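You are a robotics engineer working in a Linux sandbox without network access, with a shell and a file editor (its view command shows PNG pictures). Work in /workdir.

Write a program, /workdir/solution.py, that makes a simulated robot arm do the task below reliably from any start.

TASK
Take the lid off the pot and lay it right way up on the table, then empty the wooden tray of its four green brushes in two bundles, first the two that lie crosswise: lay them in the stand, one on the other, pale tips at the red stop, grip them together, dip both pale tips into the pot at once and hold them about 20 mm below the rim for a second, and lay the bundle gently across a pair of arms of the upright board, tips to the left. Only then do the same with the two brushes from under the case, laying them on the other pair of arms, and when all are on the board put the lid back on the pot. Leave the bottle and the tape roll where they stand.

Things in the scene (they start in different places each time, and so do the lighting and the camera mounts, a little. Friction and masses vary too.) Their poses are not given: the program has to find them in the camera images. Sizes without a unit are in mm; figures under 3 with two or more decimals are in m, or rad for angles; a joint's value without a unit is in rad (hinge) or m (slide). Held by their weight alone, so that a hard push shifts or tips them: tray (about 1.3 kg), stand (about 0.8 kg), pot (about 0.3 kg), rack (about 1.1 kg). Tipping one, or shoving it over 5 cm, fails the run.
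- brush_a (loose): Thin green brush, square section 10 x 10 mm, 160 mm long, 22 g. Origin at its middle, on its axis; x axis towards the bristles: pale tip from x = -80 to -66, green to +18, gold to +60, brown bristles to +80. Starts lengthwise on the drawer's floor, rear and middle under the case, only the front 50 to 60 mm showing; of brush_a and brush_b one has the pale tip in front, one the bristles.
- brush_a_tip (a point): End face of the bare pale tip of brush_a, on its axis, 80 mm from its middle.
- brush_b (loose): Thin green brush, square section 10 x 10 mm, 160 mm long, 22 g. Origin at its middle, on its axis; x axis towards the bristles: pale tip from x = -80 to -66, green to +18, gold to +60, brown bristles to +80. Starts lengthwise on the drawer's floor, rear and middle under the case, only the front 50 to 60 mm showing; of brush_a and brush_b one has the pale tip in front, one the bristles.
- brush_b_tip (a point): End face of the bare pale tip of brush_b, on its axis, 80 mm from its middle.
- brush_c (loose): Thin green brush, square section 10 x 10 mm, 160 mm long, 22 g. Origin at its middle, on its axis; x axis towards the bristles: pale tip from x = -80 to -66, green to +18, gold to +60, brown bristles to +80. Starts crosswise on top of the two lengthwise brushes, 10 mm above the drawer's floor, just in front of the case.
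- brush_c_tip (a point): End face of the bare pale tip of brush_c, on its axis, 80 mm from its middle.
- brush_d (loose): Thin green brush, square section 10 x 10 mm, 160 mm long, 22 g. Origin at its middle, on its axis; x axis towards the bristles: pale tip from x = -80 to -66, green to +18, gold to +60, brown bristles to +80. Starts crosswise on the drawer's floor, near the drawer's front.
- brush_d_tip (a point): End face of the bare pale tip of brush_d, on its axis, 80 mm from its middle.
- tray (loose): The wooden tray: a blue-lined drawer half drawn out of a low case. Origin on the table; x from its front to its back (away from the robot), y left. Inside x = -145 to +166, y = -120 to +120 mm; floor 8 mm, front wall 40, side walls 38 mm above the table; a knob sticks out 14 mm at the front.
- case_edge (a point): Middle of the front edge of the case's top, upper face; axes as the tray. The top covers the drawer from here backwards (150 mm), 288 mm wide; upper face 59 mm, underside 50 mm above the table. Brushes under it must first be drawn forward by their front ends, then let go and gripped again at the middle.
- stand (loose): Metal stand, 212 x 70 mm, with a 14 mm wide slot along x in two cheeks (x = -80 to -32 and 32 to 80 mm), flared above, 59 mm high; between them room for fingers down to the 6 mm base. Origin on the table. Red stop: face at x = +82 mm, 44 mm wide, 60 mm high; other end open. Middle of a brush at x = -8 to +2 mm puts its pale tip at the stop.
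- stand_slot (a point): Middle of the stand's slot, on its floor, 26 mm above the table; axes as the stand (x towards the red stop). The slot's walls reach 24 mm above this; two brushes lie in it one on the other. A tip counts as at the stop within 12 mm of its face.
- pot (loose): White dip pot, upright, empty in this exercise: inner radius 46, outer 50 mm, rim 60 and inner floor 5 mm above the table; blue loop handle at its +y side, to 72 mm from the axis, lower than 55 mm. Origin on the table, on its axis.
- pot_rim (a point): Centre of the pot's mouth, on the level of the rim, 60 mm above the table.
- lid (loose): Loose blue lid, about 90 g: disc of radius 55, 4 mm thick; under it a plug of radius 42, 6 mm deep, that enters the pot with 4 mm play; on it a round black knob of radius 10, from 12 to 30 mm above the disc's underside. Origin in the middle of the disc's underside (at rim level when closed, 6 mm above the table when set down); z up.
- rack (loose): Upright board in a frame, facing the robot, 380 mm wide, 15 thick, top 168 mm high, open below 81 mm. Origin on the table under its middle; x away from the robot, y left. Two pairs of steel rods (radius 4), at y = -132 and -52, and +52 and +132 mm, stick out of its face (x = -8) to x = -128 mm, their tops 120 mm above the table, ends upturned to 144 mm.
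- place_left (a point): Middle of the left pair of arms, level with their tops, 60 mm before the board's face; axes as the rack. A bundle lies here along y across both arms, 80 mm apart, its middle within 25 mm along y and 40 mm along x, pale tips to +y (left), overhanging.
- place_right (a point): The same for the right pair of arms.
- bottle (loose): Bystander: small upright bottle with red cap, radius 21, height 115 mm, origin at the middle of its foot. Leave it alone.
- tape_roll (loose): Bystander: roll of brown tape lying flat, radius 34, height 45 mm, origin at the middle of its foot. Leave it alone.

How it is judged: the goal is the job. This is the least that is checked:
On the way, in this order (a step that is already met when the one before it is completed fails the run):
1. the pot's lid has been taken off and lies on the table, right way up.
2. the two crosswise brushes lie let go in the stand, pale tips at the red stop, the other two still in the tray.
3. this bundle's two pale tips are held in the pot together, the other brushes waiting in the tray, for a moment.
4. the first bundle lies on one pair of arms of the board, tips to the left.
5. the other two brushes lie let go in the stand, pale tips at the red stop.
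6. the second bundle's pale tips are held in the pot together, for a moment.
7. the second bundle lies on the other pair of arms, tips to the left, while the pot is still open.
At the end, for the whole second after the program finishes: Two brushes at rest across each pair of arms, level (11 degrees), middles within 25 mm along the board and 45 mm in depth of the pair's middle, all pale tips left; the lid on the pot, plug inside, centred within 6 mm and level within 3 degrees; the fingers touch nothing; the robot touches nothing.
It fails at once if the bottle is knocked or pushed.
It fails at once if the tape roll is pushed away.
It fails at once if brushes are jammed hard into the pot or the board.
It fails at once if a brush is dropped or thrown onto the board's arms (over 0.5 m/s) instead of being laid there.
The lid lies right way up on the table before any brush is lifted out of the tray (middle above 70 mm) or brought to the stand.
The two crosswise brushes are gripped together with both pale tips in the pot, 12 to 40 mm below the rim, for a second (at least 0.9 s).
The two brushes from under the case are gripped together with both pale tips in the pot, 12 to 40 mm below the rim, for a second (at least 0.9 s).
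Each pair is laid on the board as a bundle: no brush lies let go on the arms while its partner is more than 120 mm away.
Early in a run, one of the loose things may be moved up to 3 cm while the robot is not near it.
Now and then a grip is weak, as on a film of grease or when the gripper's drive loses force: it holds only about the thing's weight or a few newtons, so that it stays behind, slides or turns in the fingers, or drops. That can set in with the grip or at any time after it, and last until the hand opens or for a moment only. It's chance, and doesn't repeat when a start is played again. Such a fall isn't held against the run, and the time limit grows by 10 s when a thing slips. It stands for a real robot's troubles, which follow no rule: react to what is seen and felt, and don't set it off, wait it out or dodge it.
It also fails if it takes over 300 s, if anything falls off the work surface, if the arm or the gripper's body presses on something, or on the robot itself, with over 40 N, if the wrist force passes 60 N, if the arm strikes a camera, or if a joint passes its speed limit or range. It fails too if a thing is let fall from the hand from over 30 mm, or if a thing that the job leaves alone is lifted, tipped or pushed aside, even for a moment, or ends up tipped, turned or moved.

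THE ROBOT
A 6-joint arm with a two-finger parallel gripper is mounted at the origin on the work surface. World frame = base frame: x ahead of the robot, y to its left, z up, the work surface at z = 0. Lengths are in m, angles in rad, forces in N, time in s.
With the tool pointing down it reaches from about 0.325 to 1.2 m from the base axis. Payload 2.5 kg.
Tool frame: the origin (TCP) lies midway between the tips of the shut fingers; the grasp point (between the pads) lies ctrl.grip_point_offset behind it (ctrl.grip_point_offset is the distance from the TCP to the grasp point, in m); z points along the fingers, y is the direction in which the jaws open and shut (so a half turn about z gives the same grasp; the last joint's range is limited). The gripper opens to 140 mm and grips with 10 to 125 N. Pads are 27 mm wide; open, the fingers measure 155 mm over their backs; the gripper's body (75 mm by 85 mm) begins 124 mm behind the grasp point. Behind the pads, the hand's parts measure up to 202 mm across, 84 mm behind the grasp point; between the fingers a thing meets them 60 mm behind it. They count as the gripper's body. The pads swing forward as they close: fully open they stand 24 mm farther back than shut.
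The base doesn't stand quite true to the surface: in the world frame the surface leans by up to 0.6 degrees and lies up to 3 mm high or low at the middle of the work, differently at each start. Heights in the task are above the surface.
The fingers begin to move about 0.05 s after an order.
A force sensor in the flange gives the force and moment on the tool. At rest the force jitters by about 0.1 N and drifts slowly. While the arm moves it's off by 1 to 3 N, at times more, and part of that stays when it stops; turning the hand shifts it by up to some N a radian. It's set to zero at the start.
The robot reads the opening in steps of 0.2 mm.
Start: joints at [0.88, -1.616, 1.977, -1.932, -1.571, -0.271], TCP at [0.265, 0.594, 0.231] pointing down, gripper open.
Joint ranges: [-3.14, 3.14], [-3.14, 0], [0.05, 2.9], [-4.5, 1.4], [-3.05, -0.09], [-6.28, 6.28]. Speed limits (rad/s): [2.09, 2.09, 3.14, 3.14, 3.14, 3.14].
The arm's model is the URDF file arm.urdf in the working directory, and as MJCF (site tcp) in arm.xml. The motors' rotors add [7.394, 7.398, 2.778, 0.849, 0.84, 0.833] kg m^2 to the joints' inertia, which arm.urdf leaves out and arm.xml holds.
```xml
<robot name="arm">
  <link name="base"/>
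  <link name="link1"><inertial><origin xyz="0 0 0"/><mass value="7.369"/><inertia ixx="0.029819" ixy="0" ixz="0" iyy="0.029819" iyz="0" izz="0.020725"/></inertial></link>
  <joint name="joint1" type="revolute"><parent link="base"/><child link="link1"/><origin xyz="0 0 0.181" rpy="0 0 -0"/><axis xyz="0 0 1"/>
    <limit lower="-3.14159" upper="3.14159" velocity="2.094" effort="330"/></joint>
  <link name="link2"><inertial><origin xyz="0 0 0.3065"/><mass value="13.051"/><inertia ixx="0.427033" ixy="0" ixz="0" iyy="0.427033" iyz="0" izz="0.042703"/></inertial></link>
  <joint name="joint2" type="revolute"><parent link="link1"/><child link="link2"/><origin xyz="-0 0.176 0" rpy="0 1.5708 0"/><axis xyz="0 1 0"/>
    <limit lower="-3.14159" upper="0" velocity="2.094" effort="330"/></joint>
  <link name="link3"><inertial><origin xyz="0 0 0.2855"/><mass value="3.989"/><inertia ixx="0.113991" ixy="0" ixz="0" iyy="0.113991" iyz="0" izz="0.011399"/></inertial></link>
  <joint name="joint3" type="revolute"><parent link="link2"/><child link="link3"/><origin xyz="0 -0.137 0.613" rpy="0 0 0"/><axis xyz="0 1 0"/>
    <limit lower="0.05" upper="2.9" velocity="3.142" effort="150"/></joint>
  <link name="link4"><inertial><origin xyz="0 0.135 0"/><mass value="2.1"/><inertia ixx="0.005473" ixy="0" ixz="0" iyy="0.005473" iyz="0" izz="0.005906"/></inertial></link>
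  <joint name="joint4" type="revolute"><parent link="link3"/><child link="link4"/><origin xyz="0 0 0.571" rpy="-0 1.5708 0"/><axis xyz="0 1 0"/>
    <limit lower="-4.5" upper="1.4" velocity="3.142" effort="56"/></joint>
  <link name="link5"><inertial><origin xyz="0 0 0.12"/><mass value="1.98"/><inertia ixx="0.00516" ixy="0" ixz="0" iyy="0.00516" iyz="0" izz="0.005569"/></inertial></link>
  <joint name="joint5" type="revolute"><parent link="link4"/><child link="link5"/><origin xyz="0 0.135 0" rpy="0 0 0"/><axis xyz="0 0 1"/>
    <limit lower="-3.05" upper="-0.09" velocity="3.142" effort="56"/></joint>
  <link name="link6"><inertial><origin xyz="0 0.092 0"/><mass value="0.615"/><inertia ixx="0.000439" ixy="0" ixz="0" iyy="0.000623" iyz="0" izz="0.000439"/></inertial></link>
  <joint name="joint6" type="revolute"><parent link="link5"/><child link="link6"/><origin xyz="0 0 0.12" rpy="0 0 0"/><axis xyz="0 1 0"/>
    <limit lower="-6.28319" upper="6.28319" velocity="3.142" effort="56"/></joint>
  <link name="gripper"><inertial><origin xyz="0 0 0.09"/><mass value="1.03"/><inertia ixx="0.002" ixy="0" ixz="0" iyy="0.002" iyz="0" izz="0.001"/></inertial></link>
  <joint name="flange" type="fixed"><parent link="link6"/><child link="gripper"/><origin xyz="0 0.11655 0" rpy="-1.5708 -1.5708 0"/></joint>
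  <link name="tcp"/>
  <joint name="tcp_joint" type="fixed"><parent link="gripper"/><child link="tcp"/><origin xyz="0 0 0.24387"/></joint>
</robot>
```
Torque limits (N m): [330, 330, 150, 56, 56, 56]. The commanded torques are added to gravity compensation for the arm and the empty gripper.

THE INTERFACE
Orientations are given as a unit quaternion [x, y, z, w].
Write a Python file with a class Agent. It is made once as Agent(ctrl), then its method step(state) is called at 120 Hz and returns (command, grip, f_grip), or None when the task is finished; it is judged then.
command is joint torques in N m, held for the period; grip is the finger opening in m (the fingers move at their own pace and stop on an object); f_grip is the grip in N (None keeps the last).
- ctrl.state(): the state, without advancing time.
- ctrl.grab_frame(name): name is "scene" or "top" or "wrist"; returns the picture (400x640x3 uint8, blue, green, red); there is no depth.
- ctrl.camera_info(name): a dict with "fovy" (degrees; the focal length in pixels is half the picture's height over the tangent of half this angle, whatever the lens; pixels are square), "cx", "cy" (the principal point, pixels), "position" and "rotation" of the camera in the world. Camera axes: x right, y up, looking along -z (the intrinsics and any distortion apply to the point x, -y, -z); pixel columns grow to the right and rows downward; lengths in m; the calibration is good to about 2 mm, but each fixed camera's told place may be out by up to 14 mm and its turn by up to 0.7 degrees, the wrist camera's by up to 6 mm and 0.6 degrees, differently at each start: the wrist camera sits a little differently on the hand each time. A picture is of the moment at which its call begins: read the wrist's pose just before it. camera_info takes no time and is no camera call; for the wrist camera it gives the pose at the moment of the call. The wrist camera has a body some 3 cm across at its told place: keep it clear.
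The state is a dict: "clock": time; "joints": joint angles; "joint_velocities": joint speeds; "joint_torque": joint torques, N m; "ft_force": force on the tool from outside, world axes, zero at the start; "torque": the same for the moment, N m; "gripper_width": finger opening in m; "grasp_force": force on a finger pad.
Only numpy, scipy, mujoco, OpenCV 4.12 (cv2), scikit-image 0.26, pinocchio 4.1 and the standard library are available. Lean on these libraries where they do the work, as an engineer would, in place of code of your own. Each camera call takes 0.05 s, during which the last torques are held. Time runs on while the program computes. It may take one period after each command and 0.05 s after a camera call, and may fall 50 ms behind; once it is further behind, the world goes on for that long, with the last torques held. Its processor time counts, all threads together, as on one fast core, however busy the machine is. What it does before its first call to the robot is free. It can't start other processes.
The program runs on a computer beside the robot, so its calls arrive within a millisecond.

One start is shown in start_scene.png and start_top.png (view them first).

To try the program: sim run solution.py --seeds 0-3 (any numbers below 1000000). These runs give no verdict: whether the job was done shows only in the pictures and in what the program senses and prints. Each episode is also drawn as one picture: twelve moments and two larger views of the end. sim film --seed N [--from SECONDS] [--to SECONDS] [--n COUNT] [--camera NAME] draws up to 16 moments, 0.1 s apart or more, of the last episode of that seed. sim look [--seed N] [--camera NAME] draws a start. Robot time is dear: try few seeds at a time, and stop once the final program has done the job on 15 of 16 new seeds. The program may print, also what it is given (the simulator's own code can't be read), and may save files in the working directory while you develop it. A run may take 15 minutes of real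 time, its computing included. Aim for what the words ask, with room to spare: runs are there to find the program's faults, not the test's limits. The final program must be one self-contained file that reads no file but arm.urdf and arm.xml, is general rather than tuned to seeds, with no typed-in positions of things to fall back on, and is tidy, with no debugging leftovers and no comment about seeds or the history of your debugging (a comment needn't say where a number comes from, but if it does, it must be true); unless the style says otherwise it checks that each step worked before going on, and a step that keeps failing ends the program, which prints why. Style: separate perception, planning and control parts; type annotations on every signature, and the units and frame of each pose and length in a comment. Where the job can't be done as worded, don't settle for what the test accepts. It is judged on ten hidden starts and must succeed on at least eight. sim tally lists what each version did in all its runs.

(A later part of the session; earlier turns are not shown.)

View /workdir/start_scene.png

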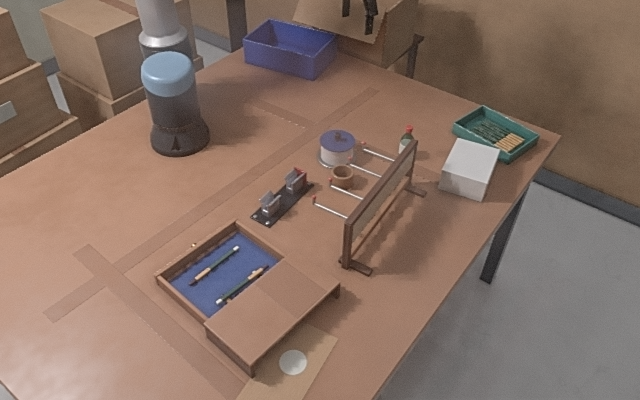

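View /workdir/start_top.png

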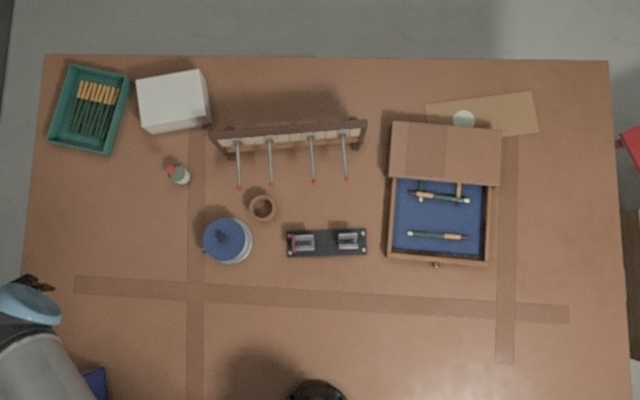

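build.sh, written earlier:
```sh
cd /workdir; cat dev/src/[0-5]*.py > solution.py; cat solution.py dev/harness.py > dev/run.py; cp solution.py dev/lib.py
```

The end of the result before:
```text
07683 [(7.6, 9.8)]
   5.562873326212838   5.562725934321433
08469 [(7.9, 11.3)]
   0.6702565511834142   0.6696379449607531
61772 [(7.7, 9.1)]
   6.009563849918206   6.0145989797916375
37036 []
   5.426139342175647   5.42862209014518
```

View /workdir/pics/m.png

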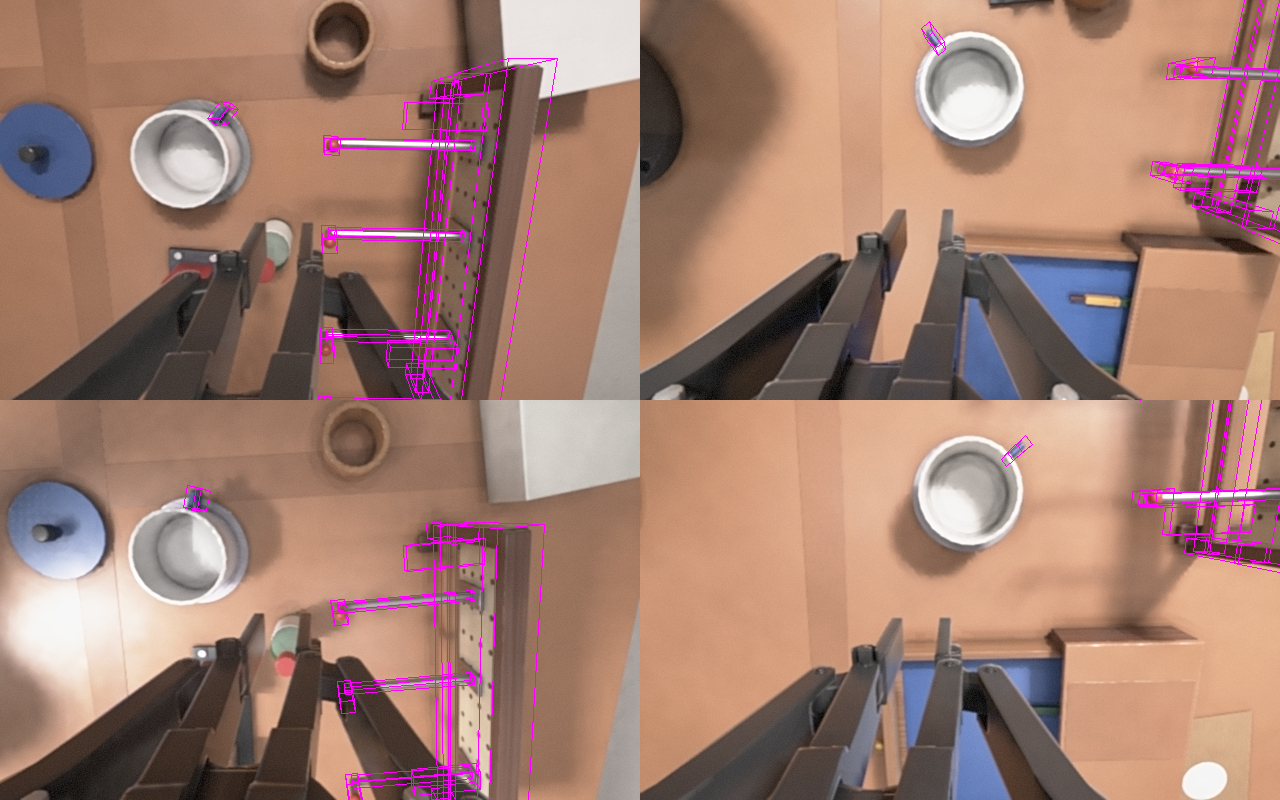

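```bash
cd /workdir && cat dev/build.sh && cat solution.py | sed -n 1,520p
```

```bash
cd /workdir && cat dev/harness.py; cat dev/sum.py; sim tally
```

```text
cd /workdir; cat dev/src/[0-5]*.py > solution.py; cat solution.py dev/harness.py > dev/run.py; cp solution.py dev/lib.py
"""Bundle four brushes in pairs, dip each pair in the pot and lay it on the board.

Units are m, rad, s and N throughout. Frames:
  base   the robot's world frame.
  table  the base frame shifted and leaned so that the work surface is z = 0. Every point and
         pose is in this frame unless its comment names another.
  tool   origin at the TCP, z along the fingers, y along the jaws' travel, x to the camera's side.
A pose is (x, y, z, yaw, pitch, roll). A hand pose of zero angles points straight down with tool x
along table x; positive pitch lowers the x axis, for the hand as for things.

Parts: geometry, control (Arm), scene model (Scene), perception, planning, and the job (Job).
"""
from __future__ import annotations

import itertools
from collections import deque
from collections.abc import Callable, Generator, Iterable, Sequence
from dataclasses import dataclass
from functools import partial
from typing import Any

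import cv2
import mujoco
import numpy as np
from scipy.interpolate import CubicSpline
from scipy.optimize import least_squares
from scipy.spatial.transform import Rotation

cv2.setNumThreads(1)

Array = np.ndarray
Steps = Generator[None, None, Any]  # an action that yields once per control period

# ======================================================================================
# Geometry
# ======================================================================================

# Sizes in m, each in its thing's own frame; heights are above the table.
BRUSH_HALF = 0.080  # half length; the pale tip is at -x
BRUSH_SIDE = 0.010
TRAY_FRONT, TRAY_BACK, TRAY_SIDE, TRAY_FLOOR = -0.145, 0.166, 0.120, 0.008  # inner x, x, |y| and height
CASE_EDGE = 0.045  # x of the front edge of the case's top, in the tray's frame
SLOT_FLOOR, STOP_FACE = 0.026, 0.082  # height, x
POT_RIM = 0.060  # height
LID_PLUG, KNOB_WIDTH = 0.006, 0.020  # depth below the disc's underside, diameter
ARM_TOP, ARM_PLACE = 0.120, -0.068  # height of the rack's arms, x at which a bundle lies
PAIR_Y = (0.092, -0.092)  # middles of the left and right pair of arms
ROD_ENDS = np.array([[-0.128, y, 0.138] for y in (-0.132, -0.052, 0.052, 0.132)])  # red balls
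PAD_THICKNESS = 0.0075
FULL_OPENING = 0.140

TOOL_DOWN = np.diag([1.0, -1.0, -1.0])
UP = np.array([0.0, 0.0, 1.0, 0.0, 0.0, 0.0])  # added to a pose, raises it by 1 m
FLIP = np.array([0.0, 0.0, 0.0, np.pi, 0.0, 0.0])  # half a turn; points a brush's x axis to its pale tip


class Failure(Exception):
    """A step kept failing; the program ends."""


class Setback(Exception):
    """A try went wrong; the job looks again and retries."""


def make_pose(point: Sequence[float], yaw: float = 0.0, pitch: float = 0.0, roll: float = 0.0) -> Array:
    """A pose from a point (m) and angles (rad), in the point's frame."""
    return np.array([*point[:3], yaw, pitch, roll], dtype=float)


def axes(pose: Array) -> Array:
    """Rotation matrices (..., 3, 3) of poses (..., 6)."""
    (cy, cp, cr), (sy, sp, sr) = (np.moveaxis(f(pose[..., 3:]), -1, 0) for f in (np.cos, np.sin))
    entries = [cy * cp, cy * sp * sr - sy * cr, cy * sp * cr + sy * sr,
               sy * cp, sy * sp * sr + cy * cr, sy * sp * cr - cy * sr,
               -sp, cp * sr, cp * cr]
    return np.stack(entries, -1).reshape(*pose.shape[:-1], 3, 3)


def outward(pose: Array, points: Any) -> Array:
    """Points (m) given in the frame `pose`, in that frame's parent."""
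    return np.asarray(points) @ axes(pose).T + pose[:3]


def inward(pose: Array, points: Any) -> Array:
    """Points (m) given in the parent of the frame `pose`, in that frame."""
    return (np.asarray(points) - pose[:3]) @ axes(pose)


def wrap(angle: float, near: float = 0.0) -> float:
    """The angle (rad) equal to `angle` that lies within half a turn of `near`."""
    return near + (angle - near + np.pi) % (2 * np.pi) - np.pi


def pose_of(point: Array, rotation: Array) -> Array:
    """The pose with this origin (m) and rotation matrix, in the same frame."""
    return np.r_[point, Rotation.from_matrix(rotation).as_euler("ZYX")]


def compose(parent: Array, child: Array) -> Array:
    """The pose `child`, given in the frame `parent`, in that frame's parent."""
    return pose_of(outward(parent, child[:3]), axes(parent) @ axes(child))


def relative(parent: Array, pose: Array) -> Array:
    """`pose` in the frame `parent`; both are given in one frame."""
    return pose_of(inward(parent, pose[:3]), axes(parent).T @ axes(pose))


def hand_for(target: Array, held: Array) -> Array:
    """The hand pose that brings a thing, at `held` in the hand pose's frame, to the pose `target`."""
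    return compose(target, relative(held, np.zeros(6)))


# ======================================================================================
# Control
# ======================================================================================

PERIOD = 1 / 120  # s
BANDWIDTH, DAMPING, INTEGRAL_RATE = 25.0, 0.9, 5.0  # rad/s, ratio, 1/s
JOINT_DRAG = np.array([4.5, 4.1, 1.7, 0.5, 0.5, 0.5])  # N m s/rad
JOINT_SPEED = 0.8 * np.array([2.09, 2.09, 3.14, 3.14, 3.14, 3.14])  # rad/s
MAX_SPEED, MAX_ACCEL = 0.55, 2.0  # m/s, m/s^2 of the TCP
MAX_TURN, MAX_TURN_ACCEL = 2.2, 6.0  # rad/s, rad/s^2 of the hand
CREEP_SPEED, TOUCH_SPEED = 0.015, 0.004  # m/s, where contact is possible and where it is expected
TOUCH_FORCE, BUMP_FORCE = 2.5, 14.0  # N
GRIP_FORCE = 40.0  # N
GRAVITY = 9.81  # m/s^2


def smooth_step(u: Array) -> Array:
    """Minimum-jerk progress from 0 to 1."""
    u = np.clip(u, 0.0, 1.0)
    return u ** 3 * (10 - 15 * u + 6 * u * u)


def blend(corners: Sequence[Array], pace: float = 1.0) -> tuple[Array, Array]:
    """Times (s) and hand poses along straight legs between the poses `corners`, slightly rounded."""
    legs = np.diff(corners, axis=0)
    length, turn = np.linalg.norm(legs[:, :3], axis=1), np.linalg.norm(legs[:, 3:], axis=1)
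    spans = np.max([1.875 * length / MAX_SPEED, np.sqrt(5.8 * length / MAX_ACCEL), 1.875 * turn / MAX_TURN,
                    np.sqrt(5.8 * turn / MAX_TURN_ACCEL), np.full(len(legs), 0.15)], axis=0) / pace
    starts = np.r_[0.0, np.cumsum(spans[:-1] - 0.3 * np.minimum(spans[:-1], spans[1:]))]
    end = starts[-1] + spans[-1]
    times = np.linspace(0.0, end, max(8, int(end / 0.05)))
    return times, corners[0] + smooth_step((times[:, None] - starts) / spans) @ legs


class Arm:
    """Computed-torque control of the arm, with moves, guarded moves and the gripper as actions."""

    def __init__(self, ctrl: Any) -> None:
        self.ctrl = ctrl
        self.model = mujoco.MjModel.from_xml_path("arm.xml")
        self.data = mujoco.MjData(self.model)
        self.state = ctrl.state()
        self.table = np.zeros(6)  # pose of the table frame in the base frame
        self.reference = np.zeros((3, 6))  # joint angles, speeds and accelerations to follow
        self.reference[0] = self.state["joints"]
        self.pose = self.hand_pose(self.reference[0])  # the commanded hand pose
        self.opening = FULL_OPENING  # commanded, m
        self.held_width: float | None = None  # m, opening at which a thing was gripped
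        self.integral = np.zeros(6)  # N m
        self.touching = False  # in contact the integral rests, so that the arm acts as a spring
        self.loads: deque[Array] = deque(maxlen=120)  # recent feedback torques, N m
        self.forces: deque[Array] = deque(maxlen=120)  # recent wrist forces, N, base axes
        self.coast: Array | None = None  # N m, given once in place of the feedback

    def _forward(self, joints: Array) -> tuple[Array, Array, Array]:
        """TCP position (m), tool rotation and Jacobian in the base frame."""
        self.data.qpos[:] = joints
        mujoco.mj_kinematics(self.model, self.data)
        mujoco.mj_comPos(self.model, self.data)
        jacobian = np.zeros((6, 6))
        mujoco.mj_jacSite(self.model, self.data, jacobian[:3], jacobian[3:], 0)
        return self.data.site_xpos[0].copy(), self.data.site_xmat[0].reshape(3, 3).copy(), jacobian

    def hand_pose(self, joints: Array) -> Array:
        """The hand pose at these joint angles (rad)."""
        point, rotation, _ = self._forward(joints)
        return relative(self.table, pose_of(point, rotation @ TOOL_DOWN))

    def solve(self, poses: Array) -> Array | None:
        """Joint angles (rad) along hand poses that start near the present one; None if out of reach."""
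        joints, path = self.reference[0].copy(), []
        low, high = self.model.jnt_range.T
        for point, rotation in zip(outward(self.table, poses[:, :3]), axes(self.table) @ axes(poses) @ TOOL_DOWN):
            for _ in range(30):
                at, turned, jacobian = self._forward(joints)
                error = np.r_[point - at, cv2.Rodrigues(rotation @ turned.T)[0].ravel()]
                change = np.linalg.solve(jacobian, error)
                joints = joints + change / max(1.0, np.abs(change).max() / 0.3)
                if np.abs(error).max() < 1e-4:
                    break
            else:
                return None
            if (joints < low + 0.04).any() or (joints > high - 0.04).any():
                return None
            path.append(joints)
        return np.array(path)

    def set_table(self, table: Array) -> None:
        """Adopt `table`, a pose in the base frame, as the table frame."""
        yaw, self.table = self.pose[3], table
        self.pose = self.hand_pose(self.reference[0])
        self.pose[3] = wrap(self.pose[3], yaw)

    def torque(self) -> Array:
        """Joint torques (N m) for this period, on top of gravity compensation."""
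        state = self.ctrl.state()
        self.forces.append(np.array(state["ft_force"]))
        if self.coast is not None:
            command, self.coast = self.coast, None
            return command
        angle, speed, accel = self.reference
        self.data.qpos[:], self.data.qvel[:] = state["joints"], 0.0
        mujoco.mj_forward(self.model, self.data)
        weight = self.data.qfrc_bias.copy()
        self.data.qvel[:] = speed
        mujoco.mj_forward(self.model, self.data)

        def inertial(acceleration: Array) -> Array:
            """Torques (N m) that give these joint accelerations (rad/s^2)."""
            result = np.zeros(6)
            mujoco.mj_mulM(self.model, self.data, result, acceleration)
            return result

        spring = inertial(BANDWIDTH ** 2 * np.clip(angle - state["joints"], -0.02, 0.02))
        if not self.touching:
            self.integral += INTEGRAL_RATE * PERIOD * spring
        feedback = spring + self.integral + inertial(2 * DAMPING * BANDWIDTH * (speed - state["joint_velocities"]))
        self.loads.append(feedback)
        return feedback + inertial(accel) + self.data.qfrc_bias - weight + JOINT_DRAG * speed

    @property
    def width(self) -> float:
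        """The measured opening, m."""
        return float(self.state["gripper_width"])

    def lost_grip(self) -> bool:
        """Whether the fingers have closed further than the gripped thing allows."""
        return self.held_width is not None and self.width < 0.6 * self.held_width

    def wait(self, seconds: float) -> Steps:
        """Hold still for this long."""
        for _ in range(round(seconds / PERIOD)):
            yield

    def _mean_load(self, seconds: float) -> Array:
        """Feedback torque (N m) averaged over the last `seconds`."""
        recent = np.array(self.loads)[-round(seconds / PERIOD):]
        return np.average(recent, axis=0, weights=np.hanning(len(recent) + 2)[1:-1])

    def steady(self) -> Steps:
        """Settle and leave a noise-free torque applied, so that a picture or a long computation may follow."""
        yield from self.wait(0.1 if self.held_width is None else 0.3)
        self.coast = np.zeros(6) if self.held_width is None else self._mean_load(0.3)
        yield

    def weigh(self) -> Steps:
        """The mass (kg) in the hand, from the torque it takes to hold the arm still."""
        yield from self.wait(0.9)
        lever = self._forward(self.reference[0])[2][2, 1:3]  # m, about the shoulder and the elbow
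        return float(lever @ self._mean_load(0.8)[1:3] / (lever @ lever) / GRAVITY)

    def _follow(self, times: Array, poses: Array, stop: Callable[[], bool], braking: float) -> Steps:
        """Run along timed hand poses; once `stop` holds, halt within `braking` s. Returns whether it did."""
        joints = self.solve(poses)
        if joints is None:
            raise Setback("a move is out of the arm's reach")
        times = times * max(1.0, (np.abs(np.diff(joints, axis=0)) / np.diff(times)[:, None] / JOINT_SPEED).max())
        path, hand = CubicSpline(times, joints, bc_type="clamped"), CubicSpline(times, poses, bc_type="clamped")
        yield
        time, rate, slowing, clock = 0.0, 1.0, 0.0, self.state["clock"]
        while time < times[-1] and rate > 0.0:
            if not slowing and stop():
                slowing = 1.0 / braking
            tangent = path(time, 1)
            self.reference[:] = path(time), rate * tangent, rate ** 2 * path(time, 2) - slowing * tangent
            yield
            elapsed, clock = self.state["clock"] - clock, self.state["clock"]
            time, rate = min(times[-1], time + rate * elapsed), rate - slowing * elapsed
        self.reference[0], self.reference[1:], self.pose = path(time), 0.0, hand(time)
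        return bool(slowing)

    def _force(self, samples: int) -> Array:
        """The wrist force (N, base axes) as the median of the last few samples, which drops spikes."""
        return np.median([self.forces[-1 - i] for i in range(samples)], axis=0)

    def move(self, *corners: Array, pace: float = 1.0) -> Steps:
        """Move through hand poses; a lost grip or a bump ends the move with a Setback."""
        earlier: deque[Array] = deque(maxlen=30)
        watch_from = self.state["clock"] + 0.2 * self.touching  # leaving a contact is no bump

        def trouble() -> bool:
            """Whether the move has to be given up."""
            if self.state["clock"] >= watch_from:
                earlier.append(self._force(5))
            return self.lost_grip() or bool(earlier and np.linalg.norm(earlier[-1] - earlier[0]) > BUMP_FORCE)

        self.touching = False
        if (yield from self._follow(*blend([self.pose, *corners], pace), trouble, 0.2 if pace >= 1 else 0.05)):
            raise Setback("it slipped out of the fingers" if self.lost_grip() else "the hand bumped into something")

    def creep(self, offset: Array, speed: float, force: float = TOUCH_FORCE) -> Steps:
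        """Move by `offset` (m) at `speed` (m/s) until `force` (N) opposes it. Returns whether it did."""
        yield from self.wait(0.12)
        length = float(np.linalg.norm(offset))
        baseline = self._force(8)
        duration = length / speed + 0.1
        times = np.linspace(0.0, duration, max(8, int(duration / 0.05)))
        progress = np.cumsum(np.minimum(0.1, np.minimum(times, duration - times)))
        poses = self.pose + np.outer(progress / progress[-1], make_pose(offset))
        stopped = yield from self._follow(
            times, poses, lambda: self.lost_grip() or (baseline - self._force(3)) @ offset / length > force, 0.02)
        if self.lost_grip():
            raise Setback("it slipped out of the fingers")
        self.touching = self.touching or stopped
        return stopped

    def approach(self, goal: Array, beyond: float) -> Steps:
        """Feel the way to the point `goal` (m), ending very slowly up to `beyond` (m) past it.

        Returns whether something was touched.
        """
        way = goal - self.pose[:3]
        direction = way / np.linalg.norm(way)
        while (goal - self.pose[:3]) @ direction > 0.003:
            if (yield from self.creep(goal - 0.002 * direction - self.pose[:3], CREEP_SPEED)):
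                yield from self.move(self.pose - make_pose(0.0015 * direction))
                if (yield from self.creep(0.003 * direction, TOUCH_SPEED)):  # a real contact repeats
                    return True
        return (yield from self.creep(goal + beyond * direction - self.pose[:3], TOUCH_SPEED))

    def set_opening(self, opening: float) -> Steps:
        """Let go of whatever is held and wait for the fingers to reach `opening` (m) or to stop."""
        self.opening, self.held_width = opening, None
        widths: deque[float] = deque(maxlen=18)
        while len(widths) < widths.maxlen or np.ptp(widths) > 0.0005:
            widths.append(self.width)
            if abs(self.width - opening) < 0.0005:
                break
            yield

    def grip(self, low: float, high: float) -> Steps:
        """Close the fingers; they must stop between the openings `low` and `high` (m)."""
        self.touching = True
        yield from self.set_opening(0.0)
        if not low < self.width < high:
            raise Setback(f"the fingers closed to {self.width * 1000:.1f} mm")
        self.held_width = self.width


# ======================================================================================
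# Scene model
# ======================================================================================

Box = tuple[Array, Array]  # pose in its thing's frame, half sizes in m


def box(x: Sequence[float], y: Sequence[float], z: Sequence[float], yaw: float = 0.0) -> Box:
    """The box that spans these ranges (mm), then turned by `yaw` (rad) about its frame's z axis."""
    limits = np.array([x, y, z]) / 1000
    middle = outward(make_pose([0, 0, 0], yaw), limits.mean(axis=1))
    return make_pose(middle, yaw), np.abs(limits[:, 1] - limits[:, 0]) / 2


def mirrored(x: Sequence[float], y: Sequence[float], z: Sequence[float]) -> list[Box]:
    """The box that spans these ranges (mm) and its mirror image across y = 0."""
    return [box(x, y, z), box(x, [-v for v in y], z)]


def ring(inner: float, outer: float, z: Sequence[float], sides: int = 16) -> list[Box]:
    """Boxes that fill an upright ring with these radii and range of heights (mm)."""
    half = outer * np.tan(np.pi / sides)
    return [box((inner, outer), (-half, half), z, 2 * np.pi * i / sides) for i in range(sides)]


SOLIDS: dict[str, list[Box]] = {
    "table": [box((-500, 1500), (-1000, 1000), (-100, 0))],
    "tray": [box((-145, 166), (-120, 120), (0, 8)), box((-155, -145), (-130, 130), (0, 40)),
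             box((-169, -155), (-7, 7), (13, 27)), *mirrored((-145, 166), (120, 130), (0, 38)),
             box((45, 195), (-144, 144), (50, 59)), *mirrored((45, 195), (132, 144), (0, 50))],
    "stand": [box((-106, 106), (-35, 35), (0, 6)), box((82, 87), (-22, 22), (0, 60)),
              *(part for x in ((-80, -32), (32, 80)) for part in (
                  box(x, (-7, 7), (0, 26)), *mirrored(x, (7, 12), (0, 50)), *mirrored(x, (13, 21), (50, 59))))],
    "pot": [*ring(46, 50, (0, 60)), *ring(0, 60, (0, 5), 8), box((-5, 5), (50, 72), (10, 55))],
    "lid": [*ring(0, 55, (-6, 4), 12), box((-10, 10), (-10, 10), (4, 30))],
    "rack": [box((-16, 16), (-193, 193), (81, 171)), *mirrored((-12, 12), (175, 193), (0, 81)),
             *mirrored((-40, 50), (140, 170), (0, 14)), box((-8, 8), (-190, 190), (10, 35)),
             *(part for y in (52, 132) for part in (
                 *mirrored((-128, -8), (y - 4, y + 4), (112, 120)),
                 *mirrored((-134, -122), (y - 6, y + 6), (112, 148))))],
    "bottle": [*ring(0, 23, (0, 98), 8), *ring(0, 13, (98, 116), 8)],
    "tape": ring(0, 36, (0, 46), 8),
    "brush": [box((-80, 80), (-5, 5), (-5, 5))],
    "bundle": [box((-80, 80), (-5, 5), (-10, 10))],
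}


def finger_boxes(opening: float) -> list[Box]:
    """Pads, knuckles and links of both fingers at an opening (m), in the hand pose's frame."""
    gap = opening * 500  # mm from the middle to a pad
    back = 24 * (opening / FULL_OPENING) ** 2.3  # mm that the pads have swung back
    parts = [*mirrored((-13.5, 13.5), (gap, gap + PAD_THICKNESS * 1000), (back, back + 66)),
             *mirrored((-14, 14), (gap, gap + 20), (back + 50, back + 70)),
             *mirrored((-14, 14), (gap, gap + 32), (back + 70, back + 95))]
    links = [(19, (gap + 8, back + 78), (13, 182)), (14, (gap + 26, back + 88), (56 + 0.2 * gap, 185))]
    for side, (half_width, low, high) in itertools.product((1, -1), links):
        (y, z), (dy, dz) = np.add(low, high) / 2000, np.subtract(high, low) / 2000
        parts.append((make_pose([0, side * y, z], roll=-side * np.arctan2(dy, dz)),
                      np.array([half_width / 1000, 0.008, np.hypot(dy, dz)])))
    return parts


PALM = [box((-38, 38), (-43, 43), (143, 244)), box((-14, 14), (-66, 66), (170, 205)),
        box((-48, 48), (-48, 48), (244, 420))]


@dataclass
class Load:
    """What the hand carries."""
    kind: str  # a key of SOLIDS
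    pose: Array  # in the hand pose's frame


def placed_boxes(frames: Array, boxes: Sequence[Box]) -> Array:
    """Boxes given in each of the poses `frames` (n, 6), as (m, 5, 3): middle, half sizes (m), three axes."""
    poses, halves = (np.array(column) for column in zip(*boxes))
    turns = axes(frames)
    middles = frames[:, None, :3] + poses[:, :3] @ turns.swapaxes(1, 2)
    directions = (turns[:, None] @ axes(poses)).swapaxes(2, 3)
    halves = np.broadcast_to(halves, middles.shape)
    return np.concatenate([middles[:, :, None], halves[:, :, None], directions], axis=2).reshape(-1, 5, 3)


def separation(first: Array, second: Array) -> Array:
    """Widest gap (m) along any separating axis of each pair of placed boxes; negative where they overlap."""
    crossed = np.cross(first[:, 2:, None], second[:, None, 2:]).reshape(-1, 9, 3)
    lengths = np.linalg.norm(crossed, axis=2, keepdims=True)
    crossed = np.where(lengths > 1e-4, crossed / np.maximum(lengths, 1e-4), first[:, 2:3])
    normals = np.concatenate([first[:, 2:], second[:, 2:], crossed], axis=1)
    extents = np.concatenate([boxes[:, 2:] * boxes[:, 1, :, None] for boxes in (first, second)], axis=1)
    apart = np.abs(np.einsum("nki,ni->nk", normals, second[:, 0] - first[:, 0]))
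    return (apart - np.abs(normals @ extents.swapaxes(1, 2)).sum(axis=2)).max(axis=1)


class Scene:
    """Where the things were last seen, and how near the hand would come to them."""

    FAR = 0.03  # m; larger clearances are reported as this

    def __init__(self, camera: Array) -> None:
        """`camera` is the wrist camera's place (m) in the hand pose's frame."""
        self.poses: dict[str, Array] = {"table": np.zeros(6)}
        self.brushes: list[Array] = []  # poses of the brushes to keep clear of
        self.body = [*PALM, (make_pose(camera), np.full(3, 0.022))]

    def __getitem__(self, name: str) -> Array:
        """The pose of a thing."""
        return self.poses[name]

    def __setitem__(self, name: str, pose: Array) -> None:
        """Record the pose of a thing."""
        self.poses[name] = pose

    def clearance(self, hands: Sequence[Array], opening: float | None, load: Load | None = None) -> float:
        """Least gap (m) from the things to the load and, if `opening` (m) is given, the hand, over hand poses."""
        carried = [(compose(load.pose, pose), half) for pose, half in SOLIDS[load.kind]] if load else []
        if opening is not None:
            carried += finger_boxes(opening) + self.body
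        things = [(name, pose) for name, pose in self.poses.items() if not load or name != load.kind]
        things += [("brush", pose) for pose in self.brushes]
        moving = placed_boxes(np.array(hands), carried)
        fixed = np.concatenate([placed_boxes(pose[None], SOLIDS[name]) for name, pose in things])
        moving_reach, fixed_reach = (np.einsum("nji,nj->ni", np.abs(b[:, 2:]), b[:, 1]) for b in (moving, fixed))
        near = (np.abs(moving[:, None, 0] - fixed[:, 0]) < moving_reach[:, None] + fixed_reach + self.FAR).all(axis=2)
        rows, columns = np.nonzero(near)
        return float(separation(moving[rows], fixed[columns]).min(initial=self.FAR))

    def brush_clearance(self, brush: Array) -> float:
        """Least gap (m) between the things and a brush at this pose."""
        return self.clearance([brush], None, Load("brush", np.zeros(6)))


def in_tray(scene: Scene, brush: Array) -> bool:
    """Whether the middle of the brush at this pose is inside the drawer."""
    x, y, z = inward(scene["tray"], brush[:3])
    return bool(TRAY_FRONT < x < TRAY_BACK and abs(y) < TRAY_SIDE and z < 0.045)


def depth_under_case(scene: Scene, brush: Array) -> float:
    """How far (m) the brush at this pose reaches under the case; negative if it is clear of it."""
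    if not in_tray(scene, brush):
        return -np.inf
    ends = inward(scene["tray"], outward(brush, [[-BRUSH_HALF, 0, 0], [BRUSH_HALF, 0, 0]]))
    return float(ends[:, 0].max() + BRUSH_SIDE / 2 - CASE_EDGE)


def in_slot(scene: Scene, brush: Array) -> bool:
    """Whether the brush at this pose lies along the stand's slot, either way round."""
    x, y, z, yaw, _, _ = relative(scene["stand"], brush)
    return bool(abs(x) < 0.05 and abs(y) < 0.007 and z < 0.052 and abs(np.sin(yaw)) < 0.12)


def support_height(scene: Scene, brush: Array) -> float:
    """Height (m) of the surface that a level brush at about this pose would lie on."""
    if in_tray(scene, brush):
        return TRAY_FLOOR
    if in_slot(scene, brush):
        return SLOT_FLOOR
    return ARM_TOP if brush[2] > 0.1 else 0.0


def layer(scene: Scene, brush: Array) -> int | None:
    """0 for a brush that lies flat on its support, 1 if flat on another brush, else None."""
    level = (brush[2] - support_height(scene, brush)) / BRUSH_SIDE - 0.5
    return round(level) if brush[4] == 0.0 and -0.5 < level < 1.5 else None


# ======================================================================================
```

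```text


# ---------------- development harness ----------------
import pickle, time as _time, traceback, functools
np.set_printoptions(precision=4, suppress=True, linewidth=200)
REC = dict(shots=[], log=[], ev=[]); CUR = {}
def note(*a):
    REC['ev'].append((CUR['arm'].state['clock'], len(REC['shots']), ' '.join(str(x) for x in a)))
_print = print
def print(*a): _print(*a); note('!!!', *a); CUR['setbacks'] = CUR.get('setbacks', 0) + 1
MAX_SETBACKS, MAX_TIME = 3, 260
def wrapf(name, fmt):
    f = globals()[name]
    def g(*a, **k):
        t = _time.process_time(); r = f(*a, **k); note(name, fmt(a, r), 'cpu %.2f' % (_time.process_time() - t)); return r
    globals()[name] = g
wrapf('fit_outline', lambda a, r: f'{a[0]} {r[0]} q={r[1]:.2f}')
wrapf('fit_brush', lambda a, r: f'{r[:5]} ' + str(np.ravel(brush_evidence(a[0], r[None], 0.0)).round()) + CUR.get('dbg', ''))
def DEBUG(x): CUR['dbg'] = str([tuple(float(v) for v in o) for o in x])
wrapf('find_brushes', lambda a, r: len(r))
wrapf('calibrate', lambda a, r: r)
wrapf('find_held_brush', lambda a, r: f'{relative(a[2], r[0])} q={r[1]:.2f}')
for n in ('plan_grasp', 'plan_draw'): wrapf(n, lambda a, r: r and (r.hand, r.opening, r.load.pose[0], len(r.way_out)))
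for n in ('plan_nudge', 'plan_dip', 'free_spot'): wrapf(n, lambda a, r: r)
def wrapg(cls, name, enter=False):
    f = getattr(cls, name)
    def g(self, *a, **k):
        if enter: note('>>', name); CUR['phase'] = name
        r = yield from f(self, *a, **k)
        if not enter: note(name, r, CUR['arm'].pose, 'w=%.1f' % (CUR['arm'].width * 1e3))
        return r
    setattr(cls, name, g)
for n in ('creep', 'weigh', 'grip'): wrapg(Arm, n)
for n in ('take_lid_off', 'put_lid_back', 'add_brush', 'draw_out', 'nudge', 'lay_in_stand', 'set_aside', 'process_bundle', 'clear_hand', 'settle_bundle', 'dip_bundle', 'hang_bundle', 'place_beside_partner'): wrapg(Job, n, True)
class Spy:
    def __init__(s, c): s.c = c; s.state = c.state; s.camera_info = c.camera_info; s.grip_point_offset = c.grip_point_offset
    def grab_frame(s, n):
        st, ci = s.c.state(), s.c.camera_info(n); im = s.c.grab_frame(n); j = CUR['job']
        REC['shots'].append(dict(name=n, ci=ci, im=im, q=np.array(st['joints']), w=st['gripper_width'], t=st['clock'], table=j.arm.table.copy(), corr=j.correction.copy(), poses=dict(j.scene.poses)))
        return im
_init = Job.__init__
def _i(s, c, a): _init(s, c, a); CUR['job'] = s; CUR['arm'] = a
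Job.__init__ = _i
_Agent = Agent
INJECT = None
class Agent(_Agent):
    def __init__(s, ctrl):
        s.id = '%05d' % int(abs(ctrl.camera_info('top')['position'][0]) * 1e7 % 1e5); super().__init__(Spy(ctrl)); s.saved = 0
    def save(s):
        for sh in REC['shots']: sh['im'] = cv2.imencode('.jpg', sh['im'], [cv2.IMWRITE_JPEG_QUALITY, 98, cv2.IMWRITE_JPEG_SAMPLING_FACTOR, cv2.IMWRITE_JPEG_SAMPLING_FACTOR_444])[1]
        REC['log'] = np.array(REC['log'], np.float32)
        pickle.dump(REC, open(f'dev/d/r_{s.id}.pkl', 'wb'))
        open(f'dev/d/r_{s.id}.txt', 'w').write('\n'.join('%.2f [%d] %s' % e for e in REC['ev']) + '\n')
    def step(s, st):
        try: r = super().step(st)
        except Exception: print(traceback.format_exc()); r = None
        a = s.arm
        if CUR.get('setbacks', 0) > MAX_SETBACKS or st['clock'] > MAX_TIME or CUR.get('stop'): _print('harness stop'); r = None
        if r is None: _print('id', s.id, 'table', a.table); s.save(); return None
        if INJECT: r = INJECT(s, st, r)
        REC['log'].append(np.r_[st['clock'], a.reference[0] - st['joints'], st['ft_force'], st['gripper_width'], st['grasp_force'], a.held_width or 0, a.loads[-1] if a.loads else np.zeros(6), st['joints']])
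        if st['clock'] > s.saved + 3 and a.held_width is None and not a.reference[1].any():
            s.saved = st['clock']; open(f'dev/d/r_{s.id}.txt', 'w').write('\n'.join('%.2f [%d] %s' % e for e in REC['ev']) + '\n')
        return r
import sys,glob,os,re,pickle,numpy as np
for i in sys.argv[1:]:
    R=pickle.load(open(f'/workdir/dev/d/r_{i}.pkl','rb')); L=R['log']; E=R['ev']
    q={}
    for t,k,e in E:
        m=re.match(r'fit_outline (\w+) .*q=([-\d.]+)',e)
        if m and k>8: q.setdefault(m[1],[]).append(float(m[2]))
    print(i,'T=%.0f'%L[-1,0],{n:(min(v),max(v)) for n,v in q.items()})
    print('  top',[(e.split()[1],e.split('q=')[1][:4]) for t,k,e in E if k==1 and e.startswith('fit_o')])
    print('  cal',[(e.split()[1],e.split('q=')[1][:4]) for t,k,e in E if 1<k<=8 and e.startswith('fit_o')])
    num=lambda e:[float(x) for x in re.findall(r'-?\d+\.\d*(?:e-?\d+)?',e)]
    print('  touch',[round(num(e)[2]*1e3,1) for t,k,e in E if e.startswith('creep True')])
    print('  weigh',[round(num(e)[0]*1e3,1) for t,k,e in E if e.startswith('weigh')])
    print('  held',[(round(num(e)[0]*1e3),round(num(e)[4],2),num(e)[6]) for t,k,e in E if e.startswith('find_held')])
    weak=(L[:,12]>0)&(L[:,11]<25); st=np.flatnonzero(weak[1:]&~weak[:-1])+1
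    print('  weak',[(round(float(L[s,0]),1),round(float(np.argmin(weak[s:])/120),2)) for s in st])
version 1, dev/probe.py: 1 runs, on seeds 1; peak wrist force 2 N, highest fall 0 mm, largest shift of a thing to be left alone 0 mm
version 2, dev/probe2.py: 5 runs, on seeds 2-6; peak wrist force 3 N, highest fall 0 mm, largest shift of a thing to be left alone 0 mm
version 3, dev/run.py: 1 runs, on seeds 1; peak wrist force 22 N, highest fall 0 mm, largest shift of a thing to be left alone 0 mm
version 4, dev/run.py: 1 runs, on seeds 1; peak wrist force 8 N, highest fall 1 mm, largest shift of a thing to be left alone 0 mm
version 5, dev/run.py: 1 runs, on seeds 1; peak wrist force 34 N, highest fall 1 mm, largest shift of a thing to be left alone 0 mm
version 6, dev/run.py: 1 runs, on seeds 1; peak wrist force 7 N, highest fall 0 mm, largest shift of a thing to be left alone 0 mm
version 7, dev/run.py: 1 runs, on seeds 1; peak wrist force 19 N, highest fall 1 mm, largest shift of a thing to be left alone 0 mm
version 8, dev/run.py: 1 runs, on seeds 1; peak wrist force 18 N, highest fall 5 mm, largest shift of a thing to be left alone 0 mm
version 9, dev/run.py: 4 runs, on seeds 2-5; peak wrist force 10 N, highest fall 13 mm, largest shift of a thing to be left alone 0 mm
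version 10, dev/runi.py: 4 runs, on seeds 2-5; peak wrist force 12 N, highest fall 124 mm, largest shift of a thing to be left alone 0 mm
The program as it stands hasn't run.
```

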